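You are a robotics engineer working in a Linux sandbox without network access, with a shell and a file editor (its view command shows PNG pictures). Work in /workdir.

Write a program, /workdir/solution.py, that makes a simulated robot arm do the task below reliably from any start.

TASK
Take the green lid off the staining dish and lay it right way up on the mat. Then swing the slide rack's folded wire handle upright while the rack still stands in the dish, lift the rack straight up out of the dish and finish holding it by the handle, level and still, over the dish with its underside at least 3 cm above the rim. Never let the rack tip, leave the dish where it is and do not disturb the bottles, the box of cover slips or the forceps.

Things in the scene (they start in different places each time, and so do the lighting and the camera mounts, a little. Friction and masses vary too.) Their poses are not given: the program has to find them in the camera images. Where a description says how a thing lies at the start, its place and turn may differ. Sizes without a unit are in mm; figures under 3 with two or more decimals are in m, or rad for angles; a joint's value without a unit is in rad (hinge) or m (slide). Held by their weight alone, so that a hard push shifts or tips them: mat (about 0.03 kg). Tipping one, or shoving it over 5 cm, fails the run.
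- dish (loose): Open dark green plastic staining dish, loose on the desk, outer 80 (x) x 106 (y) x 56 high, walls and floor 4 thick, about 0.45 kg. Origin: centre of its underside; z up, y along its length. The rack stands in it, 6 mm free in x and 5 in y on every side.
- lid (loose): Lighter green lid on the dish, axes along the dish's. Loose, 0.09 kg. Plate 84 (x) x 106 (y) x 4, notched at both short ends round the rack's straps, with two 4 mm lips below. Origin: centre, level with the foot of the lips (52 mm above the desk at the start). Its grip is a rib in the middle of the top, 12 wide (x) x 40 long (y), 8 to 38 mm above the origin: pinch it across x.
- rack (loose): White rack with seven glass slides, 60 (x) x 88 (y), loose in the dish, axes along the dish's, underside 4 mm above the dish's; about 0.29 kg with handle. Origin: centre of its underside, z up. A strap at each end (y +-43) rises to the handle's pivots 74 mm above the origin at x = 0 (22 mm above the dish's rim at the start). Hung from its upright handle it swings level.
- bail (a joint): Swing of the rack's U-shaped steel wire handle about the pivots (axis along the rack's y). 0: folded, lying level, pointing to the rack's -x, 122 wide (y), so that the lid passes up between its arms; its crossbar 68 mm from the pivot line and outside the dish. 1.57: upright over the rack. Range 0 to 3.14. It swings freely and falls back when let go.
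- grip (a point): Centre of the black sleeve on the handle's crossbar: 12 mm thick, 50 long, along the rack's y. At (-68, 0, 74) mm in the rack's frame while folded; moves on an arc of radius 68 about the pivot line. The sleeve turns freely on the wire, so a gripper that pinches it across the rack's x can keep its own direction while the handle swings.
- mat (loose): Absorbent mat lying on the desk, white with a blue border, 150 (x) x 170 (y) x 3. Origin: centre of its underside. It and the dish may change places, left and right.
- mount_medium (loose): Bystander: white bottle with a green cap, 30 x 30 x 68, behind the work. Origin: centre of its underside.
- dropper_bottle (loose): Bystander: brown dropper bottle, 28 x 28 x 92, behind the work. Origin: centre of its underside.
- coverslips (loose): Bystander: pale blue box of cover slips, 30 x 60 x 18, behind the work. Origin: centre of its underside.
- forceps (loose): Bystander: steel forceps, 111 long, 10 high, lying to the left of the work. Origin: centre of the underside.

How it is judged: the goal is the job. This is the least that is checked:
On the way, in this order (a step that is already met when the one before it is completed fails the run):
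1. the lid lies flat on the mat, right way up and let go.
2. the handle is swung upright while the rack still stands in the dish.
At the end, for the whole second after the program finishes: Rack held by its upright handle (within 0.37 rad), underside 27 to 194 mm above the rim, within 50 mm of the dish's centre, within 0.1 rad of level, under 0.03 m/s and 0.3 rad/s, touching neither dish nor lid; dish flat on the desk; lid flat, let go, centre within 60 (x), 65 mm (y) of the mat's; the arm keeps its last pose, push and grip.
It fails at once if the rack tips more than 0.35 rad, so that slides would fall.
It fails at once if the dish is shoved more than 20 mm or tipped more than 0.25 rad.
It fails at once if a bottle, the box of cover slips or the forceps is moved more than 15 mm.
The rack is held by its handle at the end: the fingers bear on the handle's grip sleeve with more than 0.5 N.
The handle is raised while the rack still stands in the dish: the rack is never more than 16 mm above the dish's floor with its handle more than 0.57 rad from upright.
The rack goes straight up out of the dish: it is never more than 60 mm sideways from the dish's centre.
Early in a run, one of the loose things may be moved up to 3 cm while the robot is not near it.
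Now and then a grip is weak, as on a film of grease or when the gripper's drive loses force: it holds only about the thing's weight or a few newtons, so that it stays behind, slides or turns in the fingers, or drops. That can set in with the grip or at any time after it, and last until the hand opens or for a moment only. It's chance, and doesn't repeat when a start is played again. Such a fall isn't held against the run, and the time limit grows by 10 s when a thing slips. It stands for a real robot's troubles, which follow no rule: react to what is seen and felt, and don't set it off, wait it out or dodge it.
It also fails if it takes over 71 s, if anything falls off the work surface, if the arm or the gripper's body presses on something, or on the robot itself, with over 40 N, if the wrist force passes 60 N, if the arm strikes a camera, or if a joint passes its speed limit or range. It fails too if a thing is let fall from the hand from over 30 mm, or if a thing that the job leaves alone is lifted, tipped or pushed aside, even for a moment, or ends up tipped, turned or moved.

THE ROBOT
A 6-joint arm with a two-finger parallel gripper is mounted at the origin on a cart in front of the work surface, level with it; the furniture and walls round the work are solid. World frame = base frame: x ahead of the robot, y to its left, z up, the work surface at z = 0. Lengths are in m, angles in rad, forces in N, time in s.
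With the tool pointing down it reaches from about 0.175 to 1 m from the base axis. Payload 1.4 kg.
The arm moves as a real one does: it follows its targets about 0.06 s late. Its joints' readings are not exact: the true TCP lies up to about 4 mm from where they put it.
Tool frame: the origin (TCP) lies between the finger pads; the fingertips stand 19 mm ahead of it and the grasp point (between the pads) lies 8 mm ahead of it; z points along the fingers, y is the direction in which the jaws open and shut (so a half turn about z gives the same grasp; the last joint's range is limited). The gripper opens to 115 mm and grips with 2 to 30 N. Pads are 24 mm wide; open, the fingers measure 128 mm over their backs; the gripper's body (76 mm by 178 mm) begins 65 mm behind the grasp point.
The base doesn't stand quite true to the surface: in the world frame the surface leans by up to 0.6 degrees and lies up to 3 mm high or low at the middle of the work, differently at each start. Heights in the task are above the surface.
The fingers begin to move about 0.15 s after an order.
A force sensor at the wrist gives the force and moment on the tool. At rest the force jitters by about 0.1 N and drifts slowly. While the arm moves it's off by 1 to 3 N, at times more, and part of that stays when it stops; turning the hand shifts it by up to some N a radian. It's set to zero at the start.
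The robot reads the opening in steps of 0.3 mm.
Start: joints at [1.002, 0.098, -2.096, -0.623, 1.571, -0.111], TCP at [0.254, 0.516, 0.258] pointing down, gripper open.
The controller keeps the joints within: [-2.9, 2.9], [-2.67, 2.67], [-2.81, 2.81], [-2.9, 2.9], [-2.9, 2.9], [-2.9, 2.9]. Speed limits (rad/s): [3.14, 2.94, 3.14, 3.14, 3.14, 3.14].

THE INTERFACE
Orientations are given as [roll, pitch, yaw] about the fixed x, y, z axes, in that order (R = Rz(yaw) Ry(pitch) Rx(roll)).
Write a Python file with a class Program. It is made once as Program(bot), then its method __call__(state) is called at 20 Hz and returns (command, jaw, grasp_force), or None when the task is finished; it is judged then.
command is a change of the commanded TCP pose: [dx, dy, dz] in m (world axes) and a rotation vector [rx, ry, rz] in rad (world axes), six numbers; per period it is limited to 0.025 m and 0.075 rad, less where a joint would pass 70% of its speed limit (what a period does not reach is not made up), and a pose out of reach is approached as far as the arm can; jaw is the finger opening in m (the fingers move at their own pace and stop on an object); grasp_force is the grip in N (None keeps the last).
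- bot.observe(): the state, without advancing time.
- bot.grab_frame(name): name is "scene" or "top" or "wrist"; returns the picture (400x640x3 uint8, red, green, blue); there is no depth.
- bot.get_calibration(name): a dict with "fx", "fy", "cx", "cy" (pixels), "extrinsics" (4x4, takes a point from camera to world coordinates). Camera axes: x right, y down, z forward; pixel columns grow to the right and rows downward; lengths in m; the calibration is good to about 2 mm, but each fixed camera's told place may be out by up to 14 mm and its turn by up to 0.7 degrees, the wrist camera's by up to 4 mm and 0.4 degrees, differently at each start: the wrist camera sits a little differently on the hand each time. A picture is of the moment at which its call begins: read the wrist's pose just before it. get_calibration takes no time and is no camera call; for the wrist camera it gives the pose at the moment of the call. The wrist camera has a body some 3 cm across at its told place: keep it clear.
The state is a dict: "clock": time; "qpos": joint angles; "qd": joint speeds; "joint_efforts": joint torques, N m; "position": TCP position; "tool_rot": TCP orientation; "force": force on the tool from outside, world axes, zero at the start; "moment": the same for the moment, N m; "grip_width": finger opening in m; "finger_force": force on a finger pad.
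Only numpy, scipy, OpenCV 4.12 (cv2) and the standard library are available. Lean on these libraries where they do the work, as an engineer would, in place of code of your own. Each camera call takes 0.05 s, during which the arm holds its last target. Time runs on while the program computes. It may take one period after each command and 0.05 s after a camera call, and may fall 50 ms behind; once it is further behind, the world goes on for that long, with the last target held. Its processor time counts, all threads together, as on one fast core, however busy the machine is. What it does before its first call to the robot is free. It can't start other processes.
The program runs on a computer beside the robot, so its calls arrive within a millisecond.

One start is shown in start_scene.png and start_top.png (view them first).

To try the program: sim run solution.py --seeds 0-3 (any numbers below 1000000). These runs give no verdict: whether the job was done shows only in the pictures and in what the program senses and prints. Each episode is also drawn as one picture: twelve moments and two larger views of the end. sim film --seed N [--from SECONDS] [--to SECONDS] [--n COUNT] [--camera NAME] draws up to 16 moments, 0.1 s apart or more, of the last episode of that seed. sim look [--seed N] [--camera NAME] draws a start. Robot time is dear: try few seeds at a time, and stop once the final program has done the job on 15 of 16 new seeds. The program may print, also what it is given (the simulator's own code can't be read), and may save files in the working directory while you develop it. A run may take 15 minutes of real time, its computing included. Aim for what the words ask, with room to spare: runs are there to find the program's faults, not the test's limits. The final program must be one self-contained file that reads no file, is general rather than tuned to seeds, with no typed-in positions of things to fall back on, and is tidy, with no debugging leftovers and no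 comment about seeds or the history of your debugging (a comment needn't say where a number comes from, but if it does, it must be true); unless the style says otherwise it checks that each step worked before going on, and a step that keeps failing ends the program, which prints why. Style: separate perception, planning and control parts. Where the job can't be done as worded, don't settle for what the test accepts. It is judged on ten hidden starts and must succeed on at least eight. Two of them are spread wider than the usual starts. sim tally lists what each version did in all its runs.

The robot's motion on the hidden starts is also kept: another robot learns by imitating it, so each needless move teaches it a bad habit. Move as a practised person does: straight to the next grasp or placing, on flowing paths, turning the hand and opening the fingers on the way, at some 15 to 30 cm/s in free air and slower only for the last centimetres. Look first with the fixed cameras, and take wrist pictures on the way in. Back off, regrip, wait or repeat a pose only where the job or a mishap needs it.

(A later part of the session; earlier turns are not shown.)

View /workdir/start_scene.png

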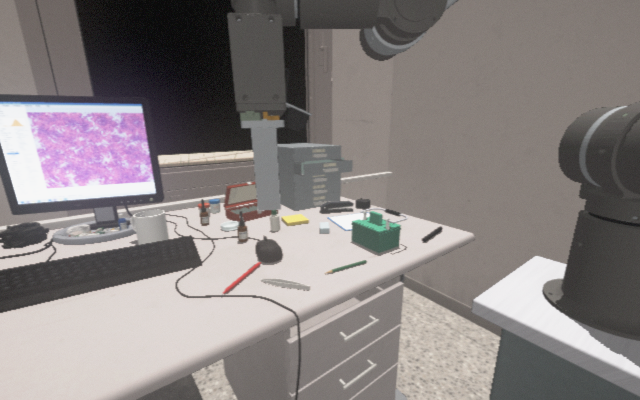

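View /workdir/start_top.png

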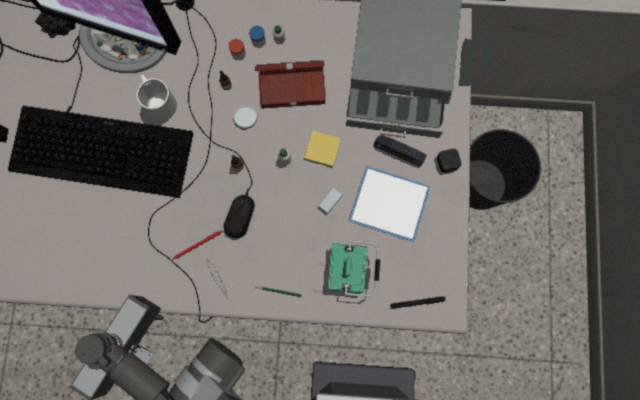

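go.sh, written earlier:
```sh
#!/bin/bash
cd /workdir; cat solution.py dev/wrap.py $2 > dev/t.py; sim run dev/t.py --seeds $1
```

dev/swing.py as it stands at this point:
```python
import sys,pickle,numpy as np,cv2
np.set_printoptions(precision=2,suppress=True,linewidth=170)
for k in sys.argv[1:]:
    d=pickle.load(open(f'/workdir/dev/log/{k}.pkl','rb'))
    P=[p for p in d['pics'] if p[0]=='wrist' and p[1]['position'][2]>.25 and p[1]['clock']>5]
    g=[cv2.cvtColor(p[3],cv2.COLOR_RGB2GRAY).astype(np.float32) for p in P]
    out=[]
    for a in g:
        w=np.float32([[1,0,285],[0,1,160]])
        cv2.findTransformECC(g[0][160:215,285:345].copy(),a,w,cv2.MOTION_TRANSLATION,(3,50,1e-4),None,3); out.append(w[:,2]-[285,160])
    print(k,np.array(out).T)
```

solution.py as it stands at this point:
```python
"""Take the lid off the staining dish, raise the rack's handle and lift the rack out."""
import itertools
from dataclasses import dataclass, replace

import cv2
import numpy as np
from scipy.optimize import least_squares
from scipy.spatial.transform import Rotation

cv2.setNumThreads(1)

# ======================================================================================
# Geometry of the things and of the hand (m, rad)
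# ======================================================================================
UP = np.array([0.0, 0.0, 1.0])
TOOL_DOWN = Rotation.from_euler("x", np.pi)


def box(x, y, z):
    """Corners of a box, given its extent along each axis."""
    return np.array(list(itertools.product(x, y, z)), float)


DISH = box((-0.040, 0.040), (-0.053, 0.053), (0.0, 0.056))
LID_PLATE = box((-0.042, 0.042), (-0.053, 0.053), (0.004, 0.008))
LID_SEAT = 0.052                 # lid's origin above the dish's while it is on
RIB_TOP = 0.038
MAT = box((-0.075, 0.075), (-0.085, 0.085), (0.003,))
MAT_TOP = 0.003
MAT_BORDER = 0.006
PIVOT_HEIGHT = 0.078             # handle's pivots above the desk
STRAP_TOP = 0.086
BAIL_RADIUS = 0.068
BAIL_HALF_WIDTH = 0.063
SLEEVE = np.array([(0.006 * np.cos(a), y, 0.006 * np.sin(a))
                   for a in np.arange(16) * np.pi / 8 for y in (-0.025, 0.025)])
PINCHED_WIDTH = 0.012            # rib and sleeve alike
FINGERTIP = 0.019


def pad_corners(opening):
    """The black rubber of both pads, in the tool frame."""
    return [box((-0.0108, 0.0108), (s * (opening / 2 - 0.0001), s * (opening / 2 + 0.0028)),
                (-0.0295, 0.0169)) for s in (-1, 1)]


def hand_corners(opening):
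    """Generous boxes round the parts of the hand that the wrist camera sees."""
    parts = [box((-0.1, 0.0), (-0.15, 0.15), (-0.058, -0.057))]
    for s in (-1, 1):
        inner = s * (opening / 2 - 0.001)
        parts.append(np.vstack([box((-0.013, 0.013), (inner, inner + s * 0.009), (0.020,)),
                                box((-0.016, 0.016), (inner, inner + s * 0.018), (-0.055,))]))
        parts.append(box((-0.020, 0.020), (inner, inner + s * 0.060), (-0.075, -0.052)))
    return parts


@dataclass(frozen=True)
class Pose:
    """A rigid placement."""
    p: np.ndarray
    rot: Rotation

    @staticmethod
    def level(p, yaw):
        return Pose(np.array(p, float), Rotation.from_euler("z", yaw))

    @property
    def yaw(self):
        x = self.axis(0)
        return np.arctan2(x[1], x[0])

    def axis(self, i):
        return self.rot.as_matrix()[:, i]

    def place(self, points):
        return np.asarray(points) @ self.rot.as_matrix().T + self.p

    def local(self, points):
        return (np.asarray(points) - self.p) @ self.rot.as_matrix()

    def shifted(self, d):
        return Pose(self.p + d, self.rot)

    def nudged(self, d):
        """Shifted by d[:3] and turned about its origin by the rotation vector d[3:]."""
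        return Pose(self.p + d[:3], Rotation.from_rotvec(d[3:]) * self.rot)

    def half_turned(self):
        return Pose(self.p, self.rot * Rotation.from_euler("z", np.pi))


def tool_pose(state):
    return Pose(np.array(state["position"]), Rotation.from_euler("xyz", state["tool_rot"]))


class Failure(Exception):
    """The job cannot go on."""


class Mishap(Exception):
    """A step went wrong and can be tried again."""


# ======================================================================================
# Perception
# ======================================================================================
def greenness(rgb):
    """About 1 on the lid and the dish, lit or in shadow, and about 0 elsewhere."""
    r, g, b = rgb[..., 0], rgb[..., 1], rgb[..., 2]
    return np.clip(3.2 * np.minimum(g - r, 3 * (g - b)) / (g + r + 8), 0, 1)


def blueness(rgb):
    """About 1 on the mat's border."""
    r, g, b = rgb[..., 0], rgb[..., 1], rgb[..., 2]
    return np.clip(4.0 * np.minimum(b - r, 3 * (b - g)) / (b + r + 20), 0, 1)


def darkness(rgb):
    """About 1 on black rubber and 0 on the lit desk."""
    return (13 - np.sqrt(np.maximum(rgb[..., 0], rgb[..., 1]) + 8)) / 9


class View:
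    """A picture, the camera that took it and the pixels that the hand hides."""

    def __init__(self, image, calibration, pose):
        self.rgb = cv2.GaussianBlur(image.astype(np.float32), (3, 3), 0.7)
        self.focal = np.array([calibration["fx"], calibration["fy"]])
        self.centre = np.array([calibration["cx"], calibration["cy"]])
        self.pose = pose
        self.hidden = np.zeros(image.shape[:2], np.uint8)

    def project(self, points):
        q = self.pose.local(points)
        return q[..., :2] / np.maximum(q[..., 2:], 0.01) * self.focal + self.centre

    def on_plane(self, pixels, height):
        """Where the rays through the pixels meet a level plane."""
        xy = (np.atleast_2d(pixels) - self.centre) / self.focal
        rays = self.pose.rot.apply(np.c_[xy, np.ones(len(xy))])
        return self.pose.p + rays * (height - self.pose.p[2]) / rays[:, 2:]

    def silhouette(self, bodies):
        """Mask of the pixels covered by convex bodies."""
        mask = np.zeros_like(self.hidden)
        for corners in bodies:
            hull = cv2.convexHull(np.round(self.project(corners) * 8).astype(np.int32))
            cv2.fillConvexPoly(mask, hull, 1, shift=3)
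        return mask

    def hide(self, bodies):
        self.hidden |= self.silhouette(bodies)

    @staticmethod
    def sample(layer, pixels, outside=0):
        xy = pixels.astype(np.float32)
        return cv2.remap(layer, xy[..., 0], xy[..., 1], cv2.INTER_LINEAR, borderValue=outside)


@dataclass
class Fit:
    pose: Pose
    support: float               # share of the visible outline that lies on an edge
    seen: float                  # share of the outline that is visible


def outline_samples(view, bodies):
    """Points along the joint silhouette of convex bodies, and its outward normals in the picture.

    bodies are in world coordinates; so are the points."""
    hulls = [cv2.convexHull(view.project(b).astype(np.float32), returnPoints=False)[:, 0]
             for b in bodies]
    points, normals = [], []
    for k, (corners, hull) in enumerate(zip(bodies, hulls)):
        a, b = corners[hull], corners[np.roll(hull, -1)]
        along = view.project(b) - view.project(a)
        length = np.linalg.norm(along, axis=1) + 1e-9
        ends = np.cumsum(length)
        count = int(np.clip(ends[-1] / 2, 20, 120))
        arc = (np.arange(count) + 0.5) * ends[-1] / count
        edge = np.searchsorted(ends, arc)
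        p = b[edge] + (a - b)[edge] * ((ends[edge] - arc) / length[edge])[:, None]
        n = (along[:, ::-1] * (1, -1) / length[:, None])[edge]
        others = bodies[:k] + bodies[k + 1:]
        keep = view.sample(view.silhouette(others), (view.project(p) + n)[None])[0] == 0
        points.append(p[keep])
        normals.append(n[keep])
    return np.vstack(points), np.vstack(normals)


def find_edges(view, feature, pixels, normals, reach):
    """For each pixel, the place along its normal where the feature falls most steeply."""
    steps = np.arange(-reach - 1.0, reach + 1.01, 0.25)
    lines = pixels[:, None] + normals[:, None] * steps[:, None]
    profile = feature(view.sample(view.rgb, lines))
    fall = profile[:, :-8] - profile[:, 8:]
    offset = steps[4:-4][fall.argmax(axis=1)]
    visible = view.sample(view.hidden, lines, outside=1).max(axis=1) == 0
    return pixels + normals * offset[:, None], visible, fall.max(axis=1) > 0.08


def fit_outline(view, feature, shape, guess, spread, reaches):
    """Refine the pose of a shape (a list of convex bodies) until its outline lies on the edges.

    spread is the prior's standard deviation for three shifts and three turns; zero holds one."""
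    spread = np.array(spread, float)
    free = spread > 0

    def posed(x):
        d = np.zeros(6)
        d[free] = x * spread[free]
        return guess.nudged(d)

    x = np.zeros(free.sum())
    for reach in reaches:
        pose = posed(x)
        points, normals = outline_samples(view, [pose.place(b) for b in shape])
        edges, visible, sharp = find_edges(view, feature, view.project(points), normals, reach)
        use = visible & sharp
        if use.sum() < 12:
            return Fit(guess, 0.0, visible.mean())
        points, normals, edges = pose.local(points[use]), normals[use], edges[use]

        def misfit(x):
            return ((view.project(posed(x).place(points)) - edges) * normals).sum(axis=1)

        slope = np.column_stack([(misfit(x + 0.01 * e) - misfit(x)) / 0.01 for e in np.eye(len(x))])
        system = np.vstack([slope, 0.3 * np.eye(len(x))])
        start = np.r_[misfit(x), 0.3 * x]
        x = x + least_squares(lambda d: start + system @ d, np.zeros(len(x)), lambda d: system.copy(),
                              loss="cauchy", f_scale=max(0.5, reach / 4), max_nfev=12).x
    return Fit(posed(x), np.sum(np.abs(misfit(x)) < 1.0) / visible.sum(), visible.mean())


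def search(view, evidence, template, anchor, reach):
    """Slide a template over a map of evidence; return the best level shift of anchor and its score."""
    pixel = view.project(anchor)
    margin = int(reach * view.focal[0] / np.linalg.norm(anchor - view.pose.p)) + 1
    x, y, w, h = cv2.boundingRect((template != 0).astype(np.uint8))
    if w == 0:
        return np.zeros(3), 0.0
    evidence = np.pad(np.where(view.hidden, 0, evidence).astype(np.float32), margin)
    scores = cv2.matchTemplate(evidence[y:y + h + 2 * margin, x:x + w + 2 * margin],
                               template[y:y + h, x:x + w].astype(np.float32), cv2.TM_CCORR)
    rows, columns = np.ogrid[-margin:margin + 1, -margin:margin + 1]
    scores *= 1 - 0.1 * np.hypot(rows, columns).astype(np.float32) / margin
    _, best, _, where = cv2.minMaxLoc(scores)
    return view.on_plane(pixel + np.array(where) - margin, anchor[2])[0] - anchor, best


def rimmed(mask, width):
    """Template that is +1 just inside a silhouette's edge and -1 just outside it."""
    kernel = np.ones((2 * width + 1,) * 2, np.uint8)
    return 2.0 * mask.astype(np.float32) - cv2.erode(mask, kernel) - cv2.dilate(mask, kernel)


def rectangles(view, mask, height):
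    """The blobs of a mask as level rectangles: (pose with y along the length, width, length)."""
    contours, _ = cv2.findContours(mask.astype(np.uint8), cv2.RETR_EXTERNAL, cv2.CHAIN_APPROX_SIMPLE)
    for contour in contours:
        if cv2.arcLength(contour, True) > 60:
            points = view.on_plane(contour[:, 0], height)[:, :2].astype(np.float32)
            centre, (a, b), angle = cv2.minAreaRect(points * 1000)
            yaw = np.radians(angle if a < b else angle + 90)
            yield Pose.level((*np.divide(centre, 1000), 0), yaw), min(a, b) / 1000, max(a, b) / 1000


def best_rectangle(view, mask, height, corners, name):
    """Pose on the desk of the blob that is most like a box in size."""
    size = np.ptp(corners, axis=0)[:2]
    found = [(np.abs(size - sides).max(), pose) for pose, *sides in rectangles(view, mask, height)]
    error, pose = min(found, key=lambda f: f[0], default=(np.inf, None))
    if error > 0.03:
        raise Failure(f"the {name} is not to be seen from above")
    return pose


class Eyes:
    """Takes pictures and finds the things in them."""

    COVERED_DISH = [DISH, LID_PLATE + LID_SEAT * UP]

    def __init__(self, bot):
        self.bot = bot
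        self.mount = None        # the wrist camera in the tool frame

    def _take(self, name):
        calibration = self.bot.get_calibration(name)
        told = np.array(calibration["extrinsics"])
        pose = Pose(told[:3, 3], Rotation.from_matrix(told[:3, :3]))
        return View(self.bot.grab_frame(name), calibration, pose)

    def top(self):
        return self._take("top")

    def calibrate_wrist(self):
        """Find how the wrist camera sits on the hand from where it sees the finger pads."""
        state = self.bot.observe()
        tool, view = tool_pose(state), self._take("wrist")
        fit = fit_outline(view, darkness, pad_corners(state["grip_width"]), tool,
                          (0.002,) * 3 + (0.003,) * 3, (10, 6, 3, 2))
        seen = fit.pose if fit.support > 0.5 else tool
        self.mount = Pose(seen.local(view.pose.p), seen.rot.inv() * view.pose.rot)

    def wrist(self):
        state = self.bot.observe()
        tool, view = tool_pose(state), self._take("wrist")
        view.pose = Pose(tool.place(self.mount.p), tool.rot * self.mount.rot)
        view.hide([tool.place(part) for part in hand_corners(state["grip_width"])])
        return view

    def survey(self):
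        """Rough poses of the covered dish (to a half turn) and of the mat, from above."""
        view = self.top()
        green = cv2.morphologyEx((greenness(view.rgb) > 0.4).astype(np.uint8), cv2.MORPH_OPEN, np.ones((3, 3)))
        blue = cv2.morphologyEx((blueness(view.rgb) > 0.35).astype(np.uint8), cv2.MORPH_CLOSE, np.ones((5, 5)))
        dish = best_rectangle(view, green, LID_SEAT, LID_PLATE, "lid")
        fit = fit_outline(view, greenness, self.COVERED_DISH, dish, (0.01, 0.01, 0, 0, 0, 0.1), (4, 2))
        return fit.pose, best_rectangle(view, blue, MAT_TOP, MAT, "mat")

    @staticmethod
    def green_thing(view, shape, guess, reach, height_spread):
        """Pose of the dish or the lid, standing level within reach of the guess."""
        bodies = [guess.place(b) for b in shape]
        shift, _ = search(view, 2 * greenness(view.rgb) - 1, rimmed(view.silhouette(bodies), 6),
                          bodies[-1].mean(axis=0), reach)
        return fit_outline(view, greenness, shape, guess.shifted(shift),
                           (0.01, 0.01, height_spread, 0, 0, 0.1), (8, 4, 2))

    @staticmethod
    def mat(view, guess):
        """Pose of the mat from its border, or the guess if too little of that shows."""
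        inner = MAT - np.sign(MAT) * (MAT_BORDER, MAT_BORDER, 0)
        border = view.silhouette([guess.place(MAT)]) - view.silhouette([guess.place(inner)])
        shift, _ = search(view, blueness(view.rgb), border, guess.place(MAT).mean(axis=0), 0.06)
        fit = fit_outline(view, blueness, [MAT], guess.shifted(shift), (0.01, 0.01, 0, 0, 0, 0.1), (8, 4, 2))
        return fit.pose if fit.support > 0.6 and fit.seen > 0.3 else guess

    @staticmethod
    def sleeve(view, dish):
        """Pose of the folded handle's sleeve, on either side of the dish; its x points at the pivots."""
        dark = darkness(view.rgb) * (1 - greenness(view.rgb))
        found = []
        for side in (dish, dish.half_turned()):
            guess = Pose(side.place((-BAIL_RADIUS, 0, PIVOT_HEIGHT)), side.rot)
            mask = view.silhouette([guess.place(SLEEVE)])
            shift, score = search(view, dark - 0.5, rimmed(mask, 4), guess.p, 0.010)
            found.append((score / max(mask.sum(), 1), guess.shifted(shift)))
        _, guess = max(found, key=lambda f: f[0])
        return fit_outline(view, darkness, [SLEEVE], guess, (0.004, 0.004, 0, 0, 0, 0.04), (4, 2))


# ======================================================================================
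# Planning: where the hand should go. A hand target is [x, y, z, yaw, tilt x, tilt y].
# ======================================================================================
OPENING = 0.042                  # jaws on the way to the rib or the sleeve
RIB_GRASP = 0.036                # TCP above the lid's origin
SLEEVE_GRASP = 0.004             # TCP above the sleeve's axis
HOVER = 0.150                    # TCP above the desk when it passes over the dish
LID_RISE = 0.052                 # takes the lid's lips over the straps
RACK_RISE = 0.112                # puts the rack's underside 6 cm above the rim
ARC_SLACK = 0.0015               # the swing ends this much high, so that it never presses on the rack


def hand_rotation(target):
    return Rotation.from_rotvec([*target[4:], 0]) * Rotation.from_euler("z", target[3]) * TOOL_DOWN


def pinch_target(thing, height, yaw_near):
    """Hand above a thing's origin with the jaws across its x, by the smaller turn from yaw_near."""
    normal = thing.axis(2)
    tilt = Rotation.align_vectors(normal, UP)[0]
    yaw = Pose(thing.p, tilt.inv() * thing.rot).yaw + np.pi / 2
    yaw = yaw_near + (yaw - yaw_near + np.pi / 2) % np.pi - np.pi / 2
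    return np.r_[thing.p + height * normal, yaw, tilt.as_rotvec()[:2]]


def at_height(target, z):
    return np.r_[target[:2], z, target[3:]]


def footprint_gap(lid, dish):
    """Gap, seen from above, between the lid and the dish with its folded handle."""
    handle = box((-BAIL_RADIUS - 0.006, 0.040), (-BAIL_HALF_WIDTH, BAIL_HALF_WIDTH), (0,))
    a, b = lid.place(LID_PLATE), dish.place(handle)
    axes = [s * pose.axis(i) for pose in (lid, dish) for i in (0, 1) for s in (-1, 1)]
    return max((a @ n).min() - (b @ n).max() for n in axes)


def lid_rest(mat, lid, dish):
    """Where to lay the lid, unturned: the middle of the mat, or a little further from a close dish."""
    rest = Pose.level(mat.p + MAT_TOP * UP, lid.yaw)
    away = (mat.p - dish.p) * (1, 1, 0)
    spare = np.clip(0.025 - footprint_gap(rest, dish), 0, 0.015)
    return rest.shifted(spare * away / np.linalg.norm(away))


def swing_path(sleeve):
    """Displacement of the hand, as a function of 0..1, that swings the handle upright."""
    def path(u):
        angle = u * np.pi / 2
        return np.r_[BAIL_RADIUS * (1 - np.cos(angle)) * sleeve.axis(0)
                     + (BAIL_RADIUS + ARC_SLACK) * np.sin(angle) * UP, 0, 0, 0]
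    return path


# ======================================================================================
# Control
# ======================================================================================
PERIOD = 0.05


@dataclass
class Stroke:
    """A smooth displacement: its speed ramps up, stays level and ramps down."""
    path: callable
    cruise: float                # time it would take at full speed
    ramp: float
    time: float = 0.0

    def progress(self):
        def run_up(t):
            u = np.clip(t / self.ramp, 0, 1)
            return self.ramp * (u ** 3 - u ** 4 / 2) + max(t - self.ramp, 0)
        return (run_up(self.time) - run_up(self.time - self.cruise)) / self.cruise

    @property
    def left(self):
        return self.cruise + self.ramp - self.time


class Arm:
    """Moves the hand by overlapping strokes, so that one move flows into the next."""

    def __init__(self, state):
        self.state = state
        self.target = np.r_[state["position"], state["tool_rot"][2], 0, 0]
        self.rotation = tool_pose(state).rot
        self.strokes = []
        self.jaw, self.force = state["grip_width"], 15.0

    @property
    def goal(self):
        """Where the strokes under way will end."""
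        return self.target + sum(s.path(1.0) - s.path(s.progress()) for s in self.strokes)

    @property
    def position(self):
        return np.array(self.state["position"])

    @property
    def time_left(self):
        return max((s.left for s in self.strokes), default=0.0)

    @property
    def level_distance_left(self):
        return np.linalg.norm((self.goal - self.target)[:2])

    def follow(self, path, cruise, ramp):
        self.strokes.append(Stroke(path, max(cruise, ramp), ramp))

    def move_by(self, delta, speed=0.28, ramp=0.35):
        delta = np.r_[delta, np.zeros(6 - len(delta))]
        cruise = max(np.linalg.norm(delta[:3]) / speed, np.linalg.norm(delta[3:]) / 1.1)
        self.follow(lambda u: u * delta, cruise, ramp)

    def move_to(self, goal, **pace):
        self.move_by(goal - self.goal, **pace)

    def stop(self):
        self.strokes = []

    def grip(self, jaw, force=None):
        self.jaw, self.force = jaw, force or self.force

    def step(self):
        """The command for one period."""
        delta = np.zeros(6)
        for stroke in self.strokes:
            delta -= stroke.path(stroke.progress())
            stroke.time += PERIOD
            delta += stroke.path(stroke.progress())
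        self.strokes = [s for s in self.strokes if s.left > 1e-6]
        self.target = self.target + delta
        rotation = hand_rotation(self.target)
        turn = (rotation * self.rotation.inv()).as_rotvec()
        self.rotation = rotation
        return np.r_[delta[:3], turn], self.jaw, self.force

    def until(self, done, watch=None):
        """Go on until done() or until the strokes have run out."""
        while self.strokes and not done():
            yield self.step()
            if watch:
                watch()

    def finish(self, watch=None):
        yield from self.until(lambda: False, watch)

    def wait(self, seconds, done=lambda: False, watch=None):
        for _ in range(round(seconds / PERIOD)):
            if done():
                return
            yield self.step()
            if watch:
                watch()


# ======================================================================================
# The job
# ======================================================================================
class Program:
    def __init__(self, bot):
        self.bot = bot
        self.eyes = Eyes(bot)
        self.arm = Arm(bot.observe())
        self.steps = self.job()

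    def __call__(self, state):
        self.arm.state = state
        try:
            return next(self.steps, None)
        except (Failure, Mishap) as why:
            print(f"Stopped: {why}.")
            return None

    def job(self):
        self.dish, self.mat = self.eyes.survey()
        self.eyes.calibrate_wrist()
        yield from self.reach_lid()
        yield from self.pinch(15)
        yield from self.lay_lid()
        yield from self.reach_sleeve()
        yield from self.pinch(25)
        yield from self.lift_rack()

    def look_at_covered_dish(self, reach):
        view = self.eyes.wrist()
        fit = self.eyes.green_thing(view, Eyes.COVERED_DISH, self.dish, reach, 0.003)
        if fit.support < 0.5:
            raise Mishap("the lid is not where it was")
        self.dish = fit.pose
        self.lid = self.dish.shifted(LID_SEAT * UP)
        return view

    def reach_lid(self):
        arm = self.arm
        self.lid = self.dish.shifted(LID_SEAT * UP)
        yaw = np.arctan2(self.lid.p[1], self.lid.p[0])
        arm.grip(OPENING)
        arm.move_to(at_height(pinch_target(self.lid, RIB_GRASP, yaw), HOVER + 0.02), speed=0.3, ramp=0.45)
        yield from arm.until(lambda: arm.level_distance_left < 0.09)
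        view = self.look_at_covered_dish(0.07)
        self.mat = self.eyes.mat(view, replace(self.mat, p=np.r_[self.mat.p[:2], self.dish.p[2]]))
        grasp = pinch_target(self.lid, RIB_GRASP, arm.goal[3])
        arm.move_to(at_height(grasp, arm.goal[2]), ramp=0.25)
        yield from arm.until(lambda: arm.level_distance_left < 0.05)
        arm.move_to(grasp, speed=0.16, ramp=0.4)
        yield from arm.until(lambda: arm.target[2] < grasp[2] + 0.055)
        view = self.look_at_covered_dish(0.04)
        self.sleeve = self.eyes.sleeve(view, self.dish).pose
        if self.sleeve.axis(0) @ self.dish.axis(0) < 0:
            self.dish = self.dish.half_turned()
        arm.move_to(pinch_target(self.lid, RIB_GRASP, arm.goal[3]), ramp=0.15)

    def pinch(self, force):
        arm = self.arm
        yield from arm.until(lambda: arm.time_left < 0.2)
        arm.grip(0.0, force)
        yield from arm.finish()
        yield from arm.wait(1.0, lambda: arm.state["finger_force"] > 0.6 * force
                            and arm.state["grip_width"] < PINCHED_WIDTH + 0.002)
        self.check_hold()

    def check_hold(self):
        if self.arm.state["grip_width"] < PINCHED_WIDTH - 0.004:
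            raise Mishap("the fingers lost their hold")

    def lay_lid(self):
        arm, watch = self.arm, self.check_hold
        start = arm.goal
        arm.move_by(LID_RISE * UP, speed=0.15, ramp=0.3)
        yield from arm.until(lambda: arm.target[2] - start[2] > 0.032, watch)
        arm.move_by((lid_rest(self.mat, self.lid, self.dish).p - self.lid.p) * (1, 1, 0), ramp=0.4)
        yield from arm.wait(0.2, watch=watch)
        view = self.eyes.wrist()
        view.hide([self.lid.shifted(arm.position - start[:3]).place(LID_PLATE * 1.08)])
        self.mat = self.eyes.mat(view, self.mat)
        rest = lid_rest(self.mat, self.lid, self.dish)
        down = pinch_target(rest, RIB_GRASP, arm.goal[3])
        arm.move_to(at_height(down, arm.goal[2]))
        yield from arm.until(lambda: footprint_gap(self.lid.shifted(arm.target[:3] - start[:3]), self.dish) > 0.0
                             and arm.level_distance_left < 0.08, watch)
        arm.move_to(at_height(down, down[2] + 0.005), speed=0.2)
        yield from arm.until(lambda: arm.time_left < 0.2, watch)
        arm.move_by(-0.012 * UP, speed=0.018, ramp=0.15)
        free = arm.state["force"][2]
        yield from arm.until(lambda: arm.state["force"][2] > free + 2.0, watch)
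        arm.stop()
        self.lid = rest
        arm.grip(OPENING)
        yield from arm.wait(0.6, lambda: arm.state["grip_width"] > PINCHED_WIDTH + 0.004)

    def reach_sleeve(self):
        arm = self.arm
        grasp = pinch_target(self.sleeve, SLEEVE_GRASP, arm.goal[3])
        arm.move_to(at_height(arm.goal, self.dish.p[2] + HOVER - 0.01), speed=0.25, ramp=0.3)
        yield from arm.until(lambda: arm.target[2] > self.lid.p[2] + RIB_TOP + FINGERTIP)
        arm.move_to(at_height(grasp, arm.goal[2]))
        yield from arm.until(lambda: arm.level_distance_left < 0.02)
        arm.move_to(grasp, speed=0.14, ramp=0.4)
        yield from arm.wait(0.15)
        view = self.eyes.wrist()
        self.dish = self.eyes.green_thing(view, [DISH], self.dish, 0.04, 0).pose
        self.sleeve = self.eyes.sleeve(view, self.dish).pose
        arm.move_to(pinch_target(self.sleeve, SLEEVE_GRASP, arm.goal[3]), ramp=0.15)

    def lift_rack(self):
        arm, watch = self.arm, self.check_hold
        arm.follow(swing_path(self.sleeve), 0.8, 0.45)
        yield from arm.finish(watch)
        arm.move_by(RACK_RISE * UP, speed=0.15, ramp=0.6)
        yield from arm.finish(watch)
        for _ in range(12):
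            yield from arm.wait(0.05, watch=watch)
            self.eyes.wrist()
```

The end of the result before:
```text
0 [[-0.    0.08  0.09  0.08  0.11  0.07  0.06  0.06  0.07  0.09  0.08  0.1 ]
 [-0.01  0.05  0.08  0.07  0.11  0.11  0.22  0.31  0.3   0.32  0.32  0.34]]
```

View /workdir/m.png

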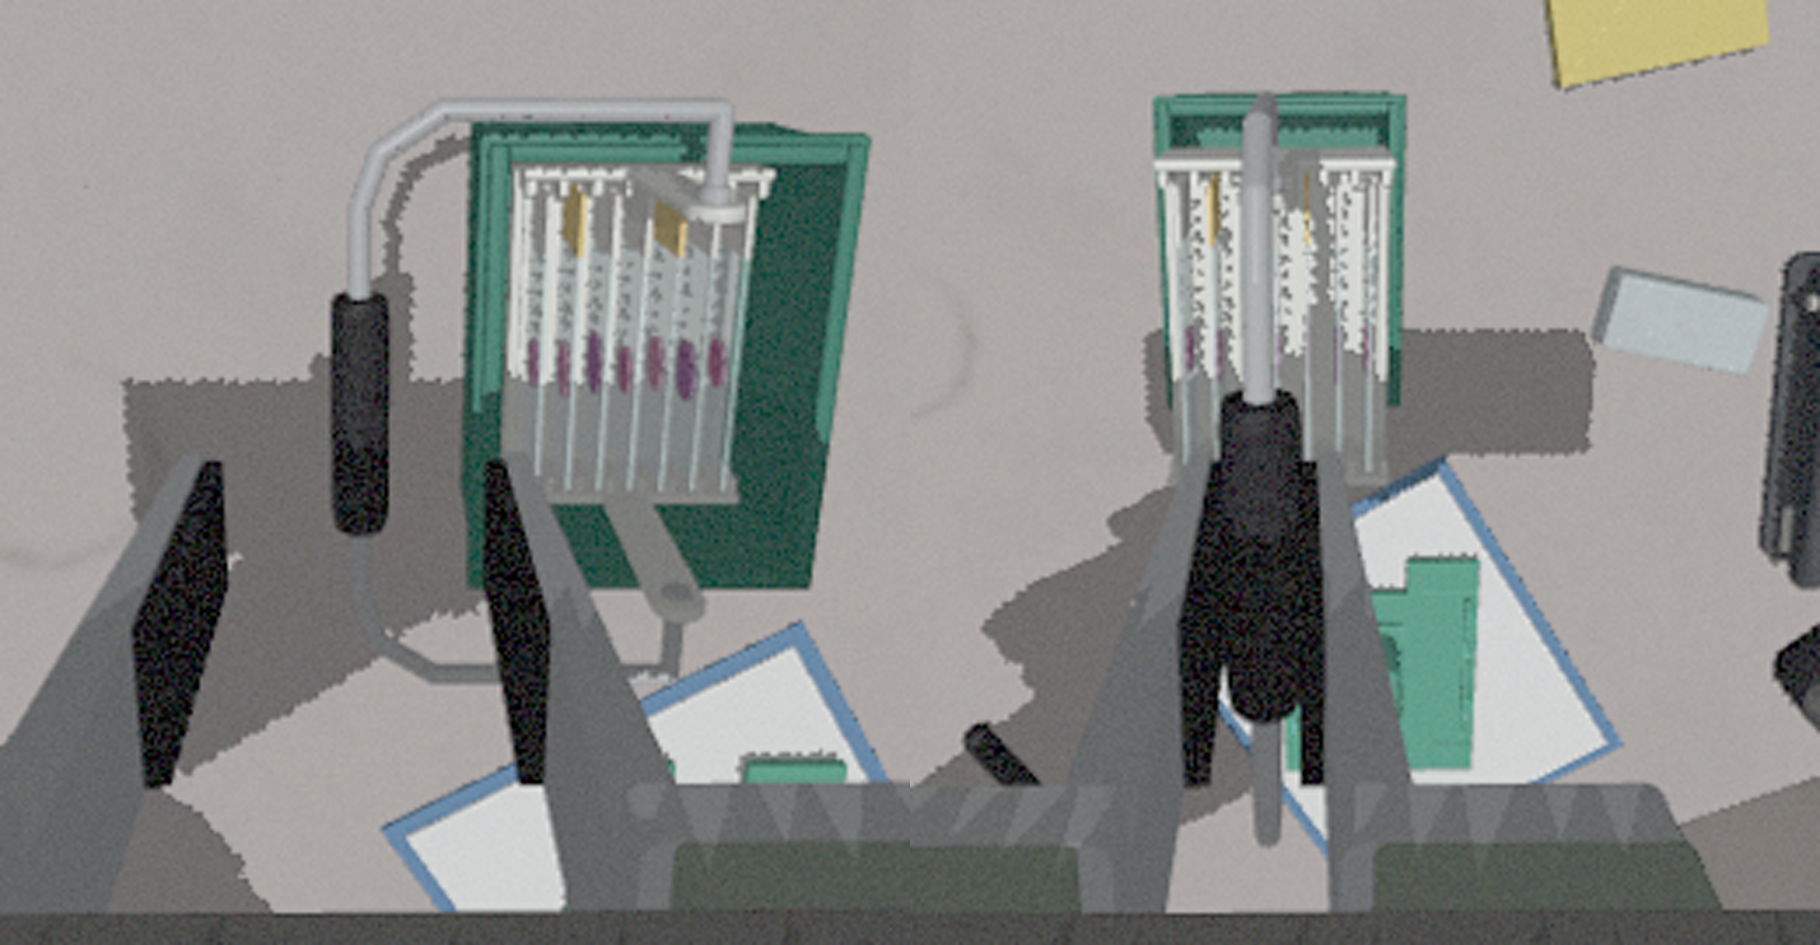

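```bash
cd /workdir; python3 - <<'E'
s=open('solution.py').read()
def rep(a,b):
    global s
    assert s.count(a)==1,a
    s=s.replace(a,b)
rep("parts.append(box((-0.020, 0.020), (inner, inner + s * 0.060), (-0.075, -0.052)))",
    "parts.append(box((-0.016, 0.016), (inner, inner + s * 0.050), (-0.070, -0.052)))")
rep("ARC_SLACK = 0.0015               # the swing ends this much high, so that it never presses on the rack\n","")
a=s.index("def swing_path"); b=s.index("# ======================================================================================\n# Control")
s=s[:a]+'''def swing_path(pivot, start, end):
    """Displacement of the hand, as a function of 0..1, that swings the handle between two angles."""
    def path(u):
        moved = sleeve_at(pivot, start + u * (end - start)).p - sleeve_at(pivot, start).p
        return np.r_[moved, 0, 0, 0]
    return path


'''+s[b:]
rep('''def tool_pose(state):''','''def sleeve_at(pivot, angle):
    """The sleeve's pose for a swing angle; pivot is midway between the pivots, with the rack's axes."""
    return Pose(pivot.place(BAIL_RADIUS * np.array([-np.cos(angle), 0, np.sin(angle)])), pivot.rot)


def tool_pose(state):''')
rep("FINGERTIP = 0.019\n","FINGERTIP = 0.019\nFOLDED, UPRIGHT = 0.0, np.pi / 2\n")
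a=s.index("    @staticmethod\n    def mat("); b=s.index("# ======================================================================================\n# Planning")
s=s[:a]+'''    @staticmethod
    def mat(view, guess):
        """Pose of the mat from its border, or the guess if too little of that shows."""
        inner = MAT - np.sign(MAT) * (MAT_BORDER, MAT_BORDER, 0)
        border = view.silhouette([guess.place(MAT)]) - view.silhouette([guess.place(inner)])
        shift, _ = search(view, blueness(view.rgb), border, guess.place(MAT).mean(axis=0), 0.05)
        fit = fit_outline(view, blueness, [MAT], guess.shifted(shift), (0.01, 0.01, 0, 0, 0, 0.05), (8, 4, 2))
        return fit.pose if fit.support * fit.seen > 0.3 else guess

    @staticmethod
    def handle(view, dish, angles=(FOLDED,)):
        """The pivots' pose (the handle folds towards its -x) and the swing angle, from the sleeve."""
        dark = darkness(view.rgb) * (1 - greenness(view.rgb)) - 0.5
        found = []
        for side, angle in itertools.product((dish, dish.half_turned()), angles):
            guess = sleeve_at(side.shifted(PIVOT_HEIGHT * UP), angle)
            mask = view.silhouette([guess.place(SLEEVE)])
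            shift, score = search(view, dark, rimmed(mask, 4), guess.p, 0.012)
            found.append((score / max(mask.sum(), 1), guess.shifted(shift), angle))
        _, guess, angle = max(found, key=lambda f: f[0])
        fit = fit_outline(view, darkness, [SLEEVE], guess, (0.004, 0.004, 0, 0, 0, 0.05), (5, 3, 2))
        if fit.support < 0.4:
            raise Mishap("the handle's sleeve is not to be seen")
        return sleeve_at(fit.pose, angle + np.pi), angle


'''+s[b:]
a=s.index("class Arm:")
s=s[:a]+'''class Arm:
    """Moves the hand by overlapping strokes, so that one move flows into the next."""

    def __init__(self, state):
        self.state = state
        self.target = np.r_[state["position"], state["tool_rot"][2], 0, 0]
        self.sent = tool_pose(state)
        self.velocity = np.zeros(6)
        self.strokes = []
        self.jaw, self.force = state["grip_width"], LID_GRIP

    @property
    def goal(self):
        """Where the strokes under way will end."""
        return self.target + sum(s.path(1.0) - s.path(s.progress()) for s in self.strokes)

    @property
    def time_left(self):
        return max((s.left for s in self.strokes), default=0.0)

    @property
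    def level_distance_left(self):
        return np.linalg.norm((self.goal - self.target)[:2])

    def follow(self, path, cruise, ramp):
        self.strokes.append(Stroke(path, max(cruise, ramp), ramp))

    def move_by(self, delta, speed=0.28, ramp=0.35):
        delta = np.r_[delta, np.zeros(6 - len(delta))]
        cruise = max(np.linalg.norm(delta[:3]) / speed, np.linalg.norm(delta[3:]) / TURN_SPEED)
        self.follow(lambda u: u * delta, cruise, ramp)

    def move_to(self, goal, **pace):
        self.move_by(goal - self.goal, **pace)

    def brake(self, ramp=0.2):
        """Give up the strokes under way and come smoothly to rest."""
        run = self.velocity * ramp
        self.strokes = [Stroke(lambda u: u * run, ramp, ramp, time=ramp)]

    def halt(self):
        """Stay where the hand is now, as on touching something."""
        self.strokes = []
        self.target = np.r_[self.state["position"], self.target[3:]]

    def grip(self, jaw, force=None):
        self.jaw, self.force = jaw, force or self.force

    def step(self, periods=1.0):
        """The next command. Whatever passes the limits of one period is sent with the next."""
        delta = np.zeros(6)
        for stroke in self.strokes:
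            delta -= stroke.path(stroke.progress())
            stroke.time += periods * PERIOD
            delta += stroke.path(stroke.progress())
        self.strokes = [s for s in self.strokes if s.left > 1e-6]
        self.target = self.target + delta
        self.velocity = delta / (periods * PERIOD)
        shift = self.target[:3] - self.sent.p
        turn = (hand_rotation(self.target) * self.sent.rot.inv()).as_rotvec()
        command = np.r_[shift, turn] / max(1, np.linalg.norm(shift) / 0.024, np.linalg.norm(turn) / 0.072)
        self.sent = self.sent.nudged(command)
        return command, self.jaw, self.force

    def in_passing(self, take):
        """Take a picture on the move: the commands before and after it share the period that it costs."""
        yield self.step(1.5)
        view = take()
        yield self.step(1.5)
        return view

    def until(self, done, watch=None):
        """Go on until done() or until the strokes have run out."""
        while self.strokes and not done():
            yield self.step()
            if watch:
                watch()

    def finish(self, watch=None):
        yield from self.until(lambda: False, watch)

    def wait(self, seconds, done=lambda: False, watch=None):
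        for _ in range(round(seconds / PERIOD)):
            if done():
                return
            yield self.step()
            if watch:
                watch()


# ======================================================================================
# The job
# ======================================================================================
class Program:
    TRIES = 4

    def __init__(self, bot):
        self.eyes = Eyes(bot)
        self.arm = Arm(bot.observe())
        self.dish = self.lid = self.mat = self.pivot = None
        self.angle = FOLDED
        self.steps = self.job()

    def __call__(self, state):
        self.arm.state = state
        try:
            return next(self.steps, None)
        except Failure as why:
            print(f"Stopped: {why}.")
            return None

    def job(self):
        self.dish, self.mat = self.eyes.survey()
        self.eyes.calibrate_wrist()
        yield from self.persist("laying the lid on the mat", self.move_lid, self.move_lid_again)
        yield from self.persist("lifting the rack", self.take_rack, self.take_rack_again)
        print("Done: the lid is on the mat and the rack hangs from its handle over the dish.")

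    def persist(self, name, first, again):
        for attempt in [first] + [again] * (self.TRIES - 1):
            try:
                return (yield from attempt())
            except Mishap as why:
                print(f"{self.arm.state['clock']:.1f} s, {name}: {why}.")
                self.arm.brake()
        yield from self.arm.finish()
        raise Failure(f"{name} failed {self.TRIES} times")

    # ---- gripping ----
    def pinch(self, force):
        """Close the fingers as the hand arrives."""
        arm = self.arm
        free = arm.state["force"][2]

        def check_clear():
            if arm.state["force"][2] > free + 8.0:
                arm.halt()
                raise Mishap("the fingers ran into something")

        yield from arm.until(lambda: arm.time_left < 0.25, check_clear)
        arm.grip(0.0, force)
        yield from arm.finish(check_clear)
        yield from arm.wait(0.7, self.grip_is_firm)
        if not self.grip_is_firm():
            raise Mishap("the fingers got no firm hold")

    def grip_is_firm(self):
        state = self.arm.state
        return abs(state["grip_width"] - PINCHED_WIDTH) < 0.003 and state["finger_force"] > 0.5 * self.arm.force

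    def check_hold(self):
        if self.arm.state["grip_width"] < PINCHED_WIDTH - 0.004:
            raise Mishap("it slipped out of the fingers")

    def release(self):
        self.arm.grip(OPENING)
        yield from self.arm.wait(0.6, lambda: self.arm.state["grip_width"] > PINCHED_WIDTH + 0.002)

    # ---- the lid ----
    def move_lid(self):
        yield from self.reach_lid()
        yield from self.pinch(LID_GRIP)
        yield from self.lay_lid()

    def move_lid_again(self):
        arm = self.arm
        yield from self.release()
        arm.move_to(at_height(arm.goal, 0.22))
        yield from arm.until(lambda: arm.time_left < 0.3)
        yield from arm.in_passing(self.eyes.wrist)
        yield from arm.finish()
        self.eyes.wrist()
        self.eyes.top()
        self.eyes._take("scene")
        raise Failure("todo")

    def see_covered_dish(self, view, reach):
        fit = self.eyes.green_thing(view, Eyes.COVERED_DISH, self.dish, reach, 0.003)
        if fit.support < 0.5:
            raise Mishap("the lid is not where it was")
        self.dish = fit.pose
        self.lid = self.dish.shifted(LID_SEAT * UP)
        self.mat = replace(self.mat, p=np.r_[self.mat.p[:2], self.dish.p[2]])

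    def reach_lid(self):
        arm = self.arm
        self.lid = self.dish.shifted(LID_SEAT * UP)
        bearing = np.arctan2(self.lid.p[1], self.lid.p[0])
        arm.grip(OPENING)
        arm.move_to(at_height(pinch_target(self.lid, RIB_GRASP, bearing), HOVER + 0.03), speed=0.3, ramp=0.45)
        yield from arm.until(lambda: arm.level_distance_left < 0.10)
        view = yield from arm.in_passing(self.eyes.wrist)
        self.see_covered_dish(view, 0.07)
        grasp = pinch_target(self.lid, RIB_GRASP, arm.goal[3])
        arm.move_to(at_height(grasp, arm.goal[2]), ramp=0.2)
        arm.move_to(grasp, speed=0.15, ramp=0.45)
        yield arm.step()
        self.mat = self.eyes.mat(view, self.mat)
        yield from arm.until(lambda: arm.target[2] < grasp[2] + 0.072)
        view = yield from arm.in_passing(self.eyes.wrist)
        self.see_covered_dish(view, 0.04)
        arm.move_to(pinch_target(self.lid, RIB_GRASP, arm.goal[3]), ramp=0.15)
        yield arm.step()
        self.pivot, _ = self.eyes.handle(view, self.dish)

    def lay_lid(self):
        arm, watch = self.arm, self.check_hold
        start = arm.goal
        arm.move_by(LID_RISE * UP, speed=0.15, ramp=0.3)
        yield from arm.until(lambda: arm.target[2] - start[2] > 0.032, watch)
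        arm.move_by((lid_rest(self.mat, self.lid, self.pivot).p - self.lid.p) * (1, 1, 0), ramp=0.4)
        yield from arm.until(lambda: arm.level_distance_left < 0.12, watch)
        view = yield from arm.in_passing(self.eyes.wrist)
        view.hide([self.lid.shifted(view.tool.p - start[:3]).place(LID_PLATE * 1.06)])
        self.mat = self.eyes.mat(view, self.mat)
        rest = lid_rest(self.mat, self.lid, self.pivot)
        down = pinch_target(rest, RIB_GRASP, arm.goal[3])
        arm.move_to(at_height(down, arm.goal[2]))
        yield from arm.until(lambda: footprint_gap(self.lid.shifted(arm.target[:3] - start[:3]), self.pivot) > 0,
                             watch)
        arm.move_to(at_height(down, down[2] + 0.008), speed=0.2, ramp=0.45)
        yield from arm.until(lambda: arm.time_left < 0.3, watch)
        arm.move_by(-0.016 * UP, speed=0.02, ramp=0.15)
        free = arm.state["force"][2]
        yield from arm.until(lambda: arm.state["force"][2] > free + 2.0, watch)
        arm.halt()
        yield from self.release()
        arm.move_to(at_height(arm.goal, self.dish.p[2] + HOVER - 0.01), speed=0.25, ramp=0.3)
        view = self.eyes.wrist()
        fit = self.eyes.green_thing(view, [LID_PLATE], rest, 0.015, 0.005)
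        self.lid = fit.pose
        if fit.support < 0.5 or abs(self.lid.p[2] - rest.p[2]) > 0.008:
            raise Mishap("the lid does not lie flat on the mat")

    # ---- the rack ----
    def take_rack(self):
        yield from self.reach_sleeve()
        yield from self.pinch(SLEEVE_GRIP)
        yield from self.lift_rack()

    def take_rack_again(self):
        arm = self.arm
        yield from self.release()
        arm.move_to(at_height(arm.goal, max(arm.goal[2], self.dish.p[2] + 0.19)))
        yield from arm.until(lambda: arm.time_left < 0.3)
        arm.move_to(np.r_[self.dish.p[:2], self.dish.p[2] + 0.19, arm.goal[3:]])
        yield from arm.finish()
        self.see_handle(self.eyes.wrist(), (FOLDED, UPRIGHT))
        yield from self.take_rack()

    def see_handle(self, view, angles):
        fit = self.eyes.green_thing(view, [DISH], self.dish, 0.04, 0)
        if fit.support < 0.4:
            raise Mishap("the dish is not where it was")
        self.dish = fit.pose
        self.pivot, self.angle = self.eyes.handle(view, self.dish, angles)

    def reach_sleeve(self):
        arm = self.arm
        grasp = pinch_target(sleeve_at(self.pivot, self.angle), SLEEVE_GRASP, arm.goal[3])
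        yield from arm.until(lambda: arm.target[2] > self.lid.p[2] + RIB_TOP + FINGERTIP)
        arm.move_to(at_height(grasp, arm.goal[2]))
        yield from arm.until(lambda: arm.level_distance_left < 0.03)
        arm.move_to(grasp, speed=0.14, ramp=0.4)
        yield arm.step()
        view = yield from arm.in_passing(self.eyes.wrist)
        self.see_handle(view, (self.angle,))
        arm.move_to(pinch_target(sleeve_at(self.pivot, self.angle), SLEEVE_GRASP, arm.goal[3]), ramp=0.15)

    def lift_rack(self):
        arm, watch = self.arm, self.check_hold
        arm.follow(swing_path(self.pivot, self.angle, UPRIGHT), 0.9, 0.45)
        yield from arm.finish(watch)
        arm.move_by(RACK_RISE * UP, speed=0.15, ramp=0.55)
        yield from arm.finish(watch)
        for _ in range(6):
            yield from arm.wait(0.05, watch=watch)
            self.eyes.wrist()
'''
rep("PERIOD = 0.05\n","PERIOD = 0.05\nTURN_SPEED = 0.9\nLID_GRIP, SLEEVE_GRIP = 15.0, 25.0\n")
rep("        view.hide([tool.place(part)","        view.tool = tool\n        view.hide([tool.place(part)")
rep("        self.pose = pose\n","        self.pose = pose\n        self.tool = None         # for a wrist picture, the hand's pose\n")
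open('solution.py','w').write(s)
E
cat > dev/sum.py <<'E'
import sys,pickle,numpy as np
np.set_printoptions(precision=1,suppress=True,linewidth=190)
for k in sys.argv[1:]:
    d=pickle.load(open(f'/workdir/dev/log/{k}.pkl','rb')); tr=d['tr']
    print('== log',k,'end',round(tr[-1][0]['clock'],2),'mount',d['mount'][0]*1000)
    print('  '+' | '.join(f"{i}{n[0]} {p*1000} {np.degrees(y):.1f} {su:.2f}/{se:.2f}" for i,n,uv,p,y,su,se,h in d['fits']))
    ph={}
    for st,tg,j,n in tr:
        if len(n)>1: ph.setdefault([x for x in n if x not in('until','finish','wait','in_passing')][-1],[]).append(st)
    print('  '+' '.join(f"{p}: Fxy {max(np.hypot(*s['force'][:2]) for s in v):.1f} Fz {min(s['force'][2] for s in v):.1f}..{max(s['force'][2] for s in v):.1f};" for p,v in ph.items()))
    t=np.array([s[0]['clock'] for s in tr]); print('  long steps',[(round(a,2),round(b,2)) for a,b in zip(t,np.diff(t)) if b>.11], 'weak',[(round(s[0]['clock'],2),round(s[0]['finger_force'],1)) for s in tr if s[2]==0 and s[0]['grip_width']<.013 and s[0]['finger_force']<10][:8])
E
dev/go.sh 1-8; python3 dev/sum.py 1 2 3 4 5 6 7 8
```

```text
seed 1: ran (12.9 s)
  peaks (forces smoothed over 0.04 s; joint_speed as a share of its limit): {'wrist_N': 13.37, 'joint_speed': 0.24}
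  printed:
    Done: the lid is on the mat and the rack hangs from its handle over the dish.
    log 1
seed 2: ran (12.35 s)
  peaks (forces smoothed over 0.04 s; joint_speed as a share of its limit): {'wrist_N': 8.97, 'joint_speed': 0.21}
  printed:
    Done: the lid is on the mat and the rack hangs from its handle over the dish.
    log 3
seed 3: ran (12.6 s)
  peaks (forces smoothed over 0.04 s; joint_speed as a share of its limit): {'wrist_N': 10.98, 'joint_speed': 0.22}
  printed:
    Done: the lid is on the mat and the rack hangs from its handle over the dish.
    log 2
seed 4: ran (12.15 s)
  peaks (forces smoothed over 0.04 s; joint_speed as a share of its limit): {'wrist_N': 15.46, 'joint_speed': 0.4}
  printed:
    Done: the lid is on the mat and the rack hangs from its handle over the dish.
    log 4
seed 5: ran (13.35 s)
  peaks (forces smoothed over 0.04 s; joint_speed as a share of its limit): {'wrist_N': 11.04, 'joint_speed': 0.25}
  printed:
    Done: the lid is on the mat and the rack hangs from its handle over the dish.
    log 7
seed 6: ran (12.3 s)
  peaks (forces smoothed over 0.04 s; joint_speed as a share of its limit): {'wrist_N': 18.12, 'joint_speed': 0.29}
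  printed:
    Done: the lid is on the mat and the rack hangs from its handle over the dish.
    log 5
seed 7: ran (13.4 s)
  peaks (forces smoothed over 0.04 s; joint_speed as a share of its limit): {'wrist_N': 6.84, 'joint_speed': 0.24}
  printed:
    Done: the lid is on the mat and the rack hangs from its handle over the dish.
    log 6
seed 8: ran (12.7 s)
  peaks (forces smoothed over 0.04 s; joint_speed as a share of its limit): {'wrist_N': 15.08, 'joint_speed': 0.25}
  printed:
    Done: the lid is on the mat and the rack hangs from its handle over the dish.
    log 8
seed 1 drawn, picture: /workdir/pics/film_13_1.png
seed 2 drawn, picture: /workdir/pics/film_13_2.png
seed 3 drawn, picture: /workdir/pics/film_13_3.png
seed 4 drawn, picture: /workdir/pics/film_13_4.png
seed 5 drawn, picture: /workdir/pics/film_13_5.png
seed 6 drawn, picture: /workdir/pics/film_13_6.png
seed 7 drawn, picture: /workdir/pics/film_13_7.png
seed 8 drawn, picture: /workdir/pics/film_13_8.png
8 run
== log 1 end 11.55 mount [  74.6    9.5 -130.3]
  0g [516.9 -57.    0. ] 69.9 0.76/1.00 | 1d [252.2 516.6 257.1] 63.9 0.94/1.00 | 2g [530.  -75.5   1. ] 70.7 0.93/1.00 | 2b [524.5 188.6   1. ] 177.2 0.87/1.00 | 3g [528.6 -75.   -0.8] 70.5 0.84/0.77 | 3d [552.4  -9.   77.2] -109.4 0.89/1.00 | 4b [547.6 179.5  -0.8] 177.2 1.00/0.70 | 5g [549.1 180.1   3.2] 70.6 0.86/0.72 | 6g [528.3 -76.2  -0.8] 70.7 0.90/0.89 | 6d [552.1 -10.1  77.2] -109.2 0.93/0.86
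  reach_lid: Fxy 2.3 Fz -1.3..1.5; pinch: Fxy 1.5 Fz -0.8..0.9; lay_lid: Fxy 2.1 Fz -2.3..0.1; release: Fxy 3.8 Fz -0.7..13.3; reach_sleeve: Fxy 2.2 Fz -1.7..1.3; lift_rack: Fxy 2.1 Fz -3.3..5.4;
  long steps [(np.float64(0.0), np.float64(0.15))] weak []
== log 2 end 11.25 mount [  72.6    6.5 -129.4]
  0g [563.1 -20.9   0. ] 93.5 0.92/1.00 | 1d [255.2 516.4 257.8] 63.8 0.99/1.00 | 2g [564.4  -8.3  -3. ] 93.8 0.87/1.00 | 2b [615.4 213.1  -3. ] 168.6 0.97/0.72 | 3g [562.8  -8.3  -3.9] 94.3 0.75/0.75 | 3d [556.   61.1  74.1] -85.8 0.84/0.96 | 4b [614.9 214.2  -3.9] 168.7 0.88/0.79 | 5g [615.7 215.3   1.3] 94.2 0.85/0.70 | 6g [562.7  -9.   -3.9] 93.7 0.72/0.82 | 6d [556.1  60.3  74.1] -86.0 0.86/1.00
  reach_lid: Fxy 1.8 Fz -1.2..1.1; pinch: Fxy 1.0 Fz -0.8..0.7; lay_lid: Fxy 2.3 Fz -2.1..-0.1; release: Fxy 3.7 Fz -1.3..10.8; reach_sleeve: Fxy 1.7 Fz -2.0..1.5; lift_rack: Fxy 0.8 Fz -3.3..1.6;
  long steps [(np.float64(0.0), np.float64(0.15))] weak []
== log 3 end 11.0 mount [  75.6    6.2 -131.8]
  0g [580.6  70.7   0. ] 110.6 0.97/1.00 | 1d [254.2 513.4 255.4] 63.5 0.96/1.00 | 2g [573.6  67.8  -5. ] 110.9 0.77/0.97 | 2b [601.5 235.   -5. ] 4.5 0.53/0.86 | 3g [570.2  69.7  -1.7] 111.2 0.74/0.75 | 3d [594.3   6.4  76.3] 110.8 0.86/1.00 | 4b [600.6 235.7  -1.7] 4.4 0.85/0.80 | 5g [601.  236.2   3.7] 111.3 0.85/0.70 | 6g [569.4  69.1  -1.7] 111.4 0.75/0.85 | 6d [592.3   4.7  76.3] 112.2 0.69/0.73
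  reach_lid: Fxy 2.7 Fz -0.9..1.3; pinch: Fxy 0.8 Fz -0.8..1.1; lay_lid: Fxy 2.5 Fz -2.5..0.5; release: Fxy 2.0 Fz -1.0..9.7; reach_sleeve: Fxy 1.7 Fz -1.5..1.3; lift_rack: Fxy 2.2 Fz -3.3..4.6;
  long steps [(np.float64(0.0), np.float64(0.15))] weak []
== log 4 end 10.8 mount [  72.1    7.3 -134. ]
  0g [552.2 179.    0. ] 13.0 0.95/1.00 | 1d [255.7 517.5 253.4] 64.0 0.99/1.00 | 2g [566.3 175.2   3. ] 13.4 0.94/0.77 | 2b [537.9  12.6   3. ] 169.1 0.97/0.26 | 3g [565.5 175.2   2.4] 13.4 0.86/0.76 | 3d [632.5 190.4  80.4] -166.5 0.91/1.00 | 4b [561.4  35.2   2.4] 168.2 0.00/0.15 | 5g [523.   17.3   6.6] 13.3 0.85/0.71 | 6g [564.6 175.3   2.4] 13.5 0.90/0.88 | 6d [631.8 190.   80.4] -167.1 0.93/1.00
  reach_lid: Fxy 1.7 Fz -1.4..1.0; pinch: Fxy 1.0 Fz -0.7..1.1; lay_lid: Fxy 2.2 Fz -2.5..0.0; release: Fxy 3.7 Fz -1.1..18.8; reach_sleeve: Fxy 1.8 Fz -1.0..1.4; lift_rack: Fxy 1.1 Fz -4.0..1.0;
  long steps [(np.float64(0.0), np.float64(0.15))] weak []
== log 5 end 10.95 mount [  73.     5.8 -128. ]
  0g [634.5 100.2   0. ] 107.0 0.81/1.00 | 1d [256.  515.7 259. ] 63.9 0.98/1.00 | 2g [636.2 106.1   2.7] 107.0 0.80/1.00 | 2b [482.7  13.9   2.7] 174.5 0.96/0.59 | 3g [634.1 105.6   2.1] 107.0 0.83/0.75 | 3d [654.7  39.3  80.1] 107.3 0.77/1.00 | 4b [484.7  36.9   2.1] 174.3 1.00/0.28 | 5g [484.5  14.4   6.3] 107.1 0.85/0.71 | 6g [635.2 106.7   2.1] 107.0 0.83/0.91 | 6d [654.4  39.8  80.1] 107.2 0.85/1.00
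  reach_lid: Fxy 2.0 Fz -0.8..1.6; pinch: Fxy 1.4 Fz -0.8..1.3; lay_lid: Fxy 1.9 Fz -2.2..0.5; release: Fxy 5.3 Fz -0.7..20.5; reach_sleeve: Fxy 1.3 Fz -1.3..1.2; lift_rack: Fxy 1.3 Fz -3.7..4.1;
  long steps [(np.float64(0.0), np.float64(0.15))] weak []
== log 6 end 12.05 mount [  72.4    8.6 -130.4]
  0g [ 500.1 -121.9    0. ] 75.7 0.81/1.00 | 1d [254.2 517.2 257.7] 64.0 0.99/1.00 | 2g [ 498.8 -120.8   -0.3] 75.4 0.92/1.00 | 2b [590.3 123.6  -0.3] 11.4 0.76/0.81 | 3g [ 497.1 -120.6   -1.8] 75.6 0.86/0.75 | 3d [ 479.  -186.9   76.2] 76.0 0.72/1.00 | 4b [576.1 117.7  -1.8] 11.5 0.81/0.71 | 5g [576.4 118.5   4.2] 75.6 0.85/0.71 | 6g [ 497.2 -120.1   -1.8] 75.8 0.94/0.86 | 6d [ 478.8 -186.6   76.2] 75.5 0.75/1.00
  reach_lid: Fxy 1.8 Fz -1.3..1.1; pinch: Fxy 1.1 Fz -1.0..0.8; lay_lid: Fxy 2.7 Fz -1.8..1.2; release: Fxy 1.9 Fz -0.6..8.3; reach_sleeve: Fxy 1.0 Fz -1.2..1.7; lift_rack: Fxy 1.7 Fz -3.3..6.8;
  long steps [(np.float64(0.0), np.float64(0.15))] weak []
== log 7 end 12.0 mount [  70.4    6.1 -132.5]
  0g [555. -85.   0.] 25.8 0.86/1.00 | 1d [257.4 519.  255.1] 63.7 0.98/1.00 | 2g [562.1 -85.1  -1. ] 27.0 0.97/0.99 | 2b [519.3 179.7  -1. ] 164.8 1.00/0.59 | 3g [561.7 -85.4  -4.1] 26.6 0.86/0.75 | 3d [622.  -54.4  73.9] -153.1 0.94/0.92 | 4b [490.8 194.9  -4.1] 164.8 0.00/0.00 | 5g [521.3 180.5   2.1] 26.5 0.84/0.69 | 6g [562.  -88.   -4.1] 26.9 0.84/0.88 | 6d [621.6 -55.7  73.9] -152.9 0.92/1.00
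  reach_lid: Fxy 2.1 Fz -0.7..1.5; pinch: Fxy 1.5 Fz -0.9..1.3; lay_lid: Fxy 3.0 Fz -1.9..0.2; release: Fxy 2.7 Fz -1.2..12.6; reach_sleeve: Fxy 2.0 Fz -2.0..1.5; lift_rack: Fxy 1.5 Fz -2.9..0.0;
  long steps [(np.float64(0.0), np.float64(0.15))] weak []
== log 8 end 11.35 mount [  74.2    8.7 -130. ]
  0g [537.4 224.    0. ] 37.7 0.98/1.00 | 1d [253.6 516.7 257.6] 63.7 0.98/1.00 | 2g [537.7 232.8   0.2] 38.0 0.97/1.00 | 2b [559.    9.6   0.2] 7.6 1.00/0.40 | 3g [537.3 233.7  -1.9] 38.0 0.86/0.79 | 3d [483.8 191.6  76.1] 37.8 0.81/1.00 | 4b [558.3   8.4  -1.9] 7.8 1.00/0.63 | 5g [560.5   8.4   3.1] 37.9 0.86/0.72 | 6g [534.3 240.1  -1.9] 38.1 0.77/0.82 | 6d [484.4 192.7  76.1] 37.9 0.84/1.00
  reach_lid: Fxy 2.7 Fz -0.9..0.5; pinch: Fxy 1.8 Fz -0.6..1.5; lay_lid: Fxy 3.8 Fz -1.7..0.8; release: Fxy 4.4 Fz -0.6..19.0; reach_sleeve: Fxy 2.1 Fz -1.5..1.4; lift_rack: Fxy 2.2 Fz -3.7..1.7;
  long steps [(np.float64(0.0), np.float64(0.15))] weak []
```

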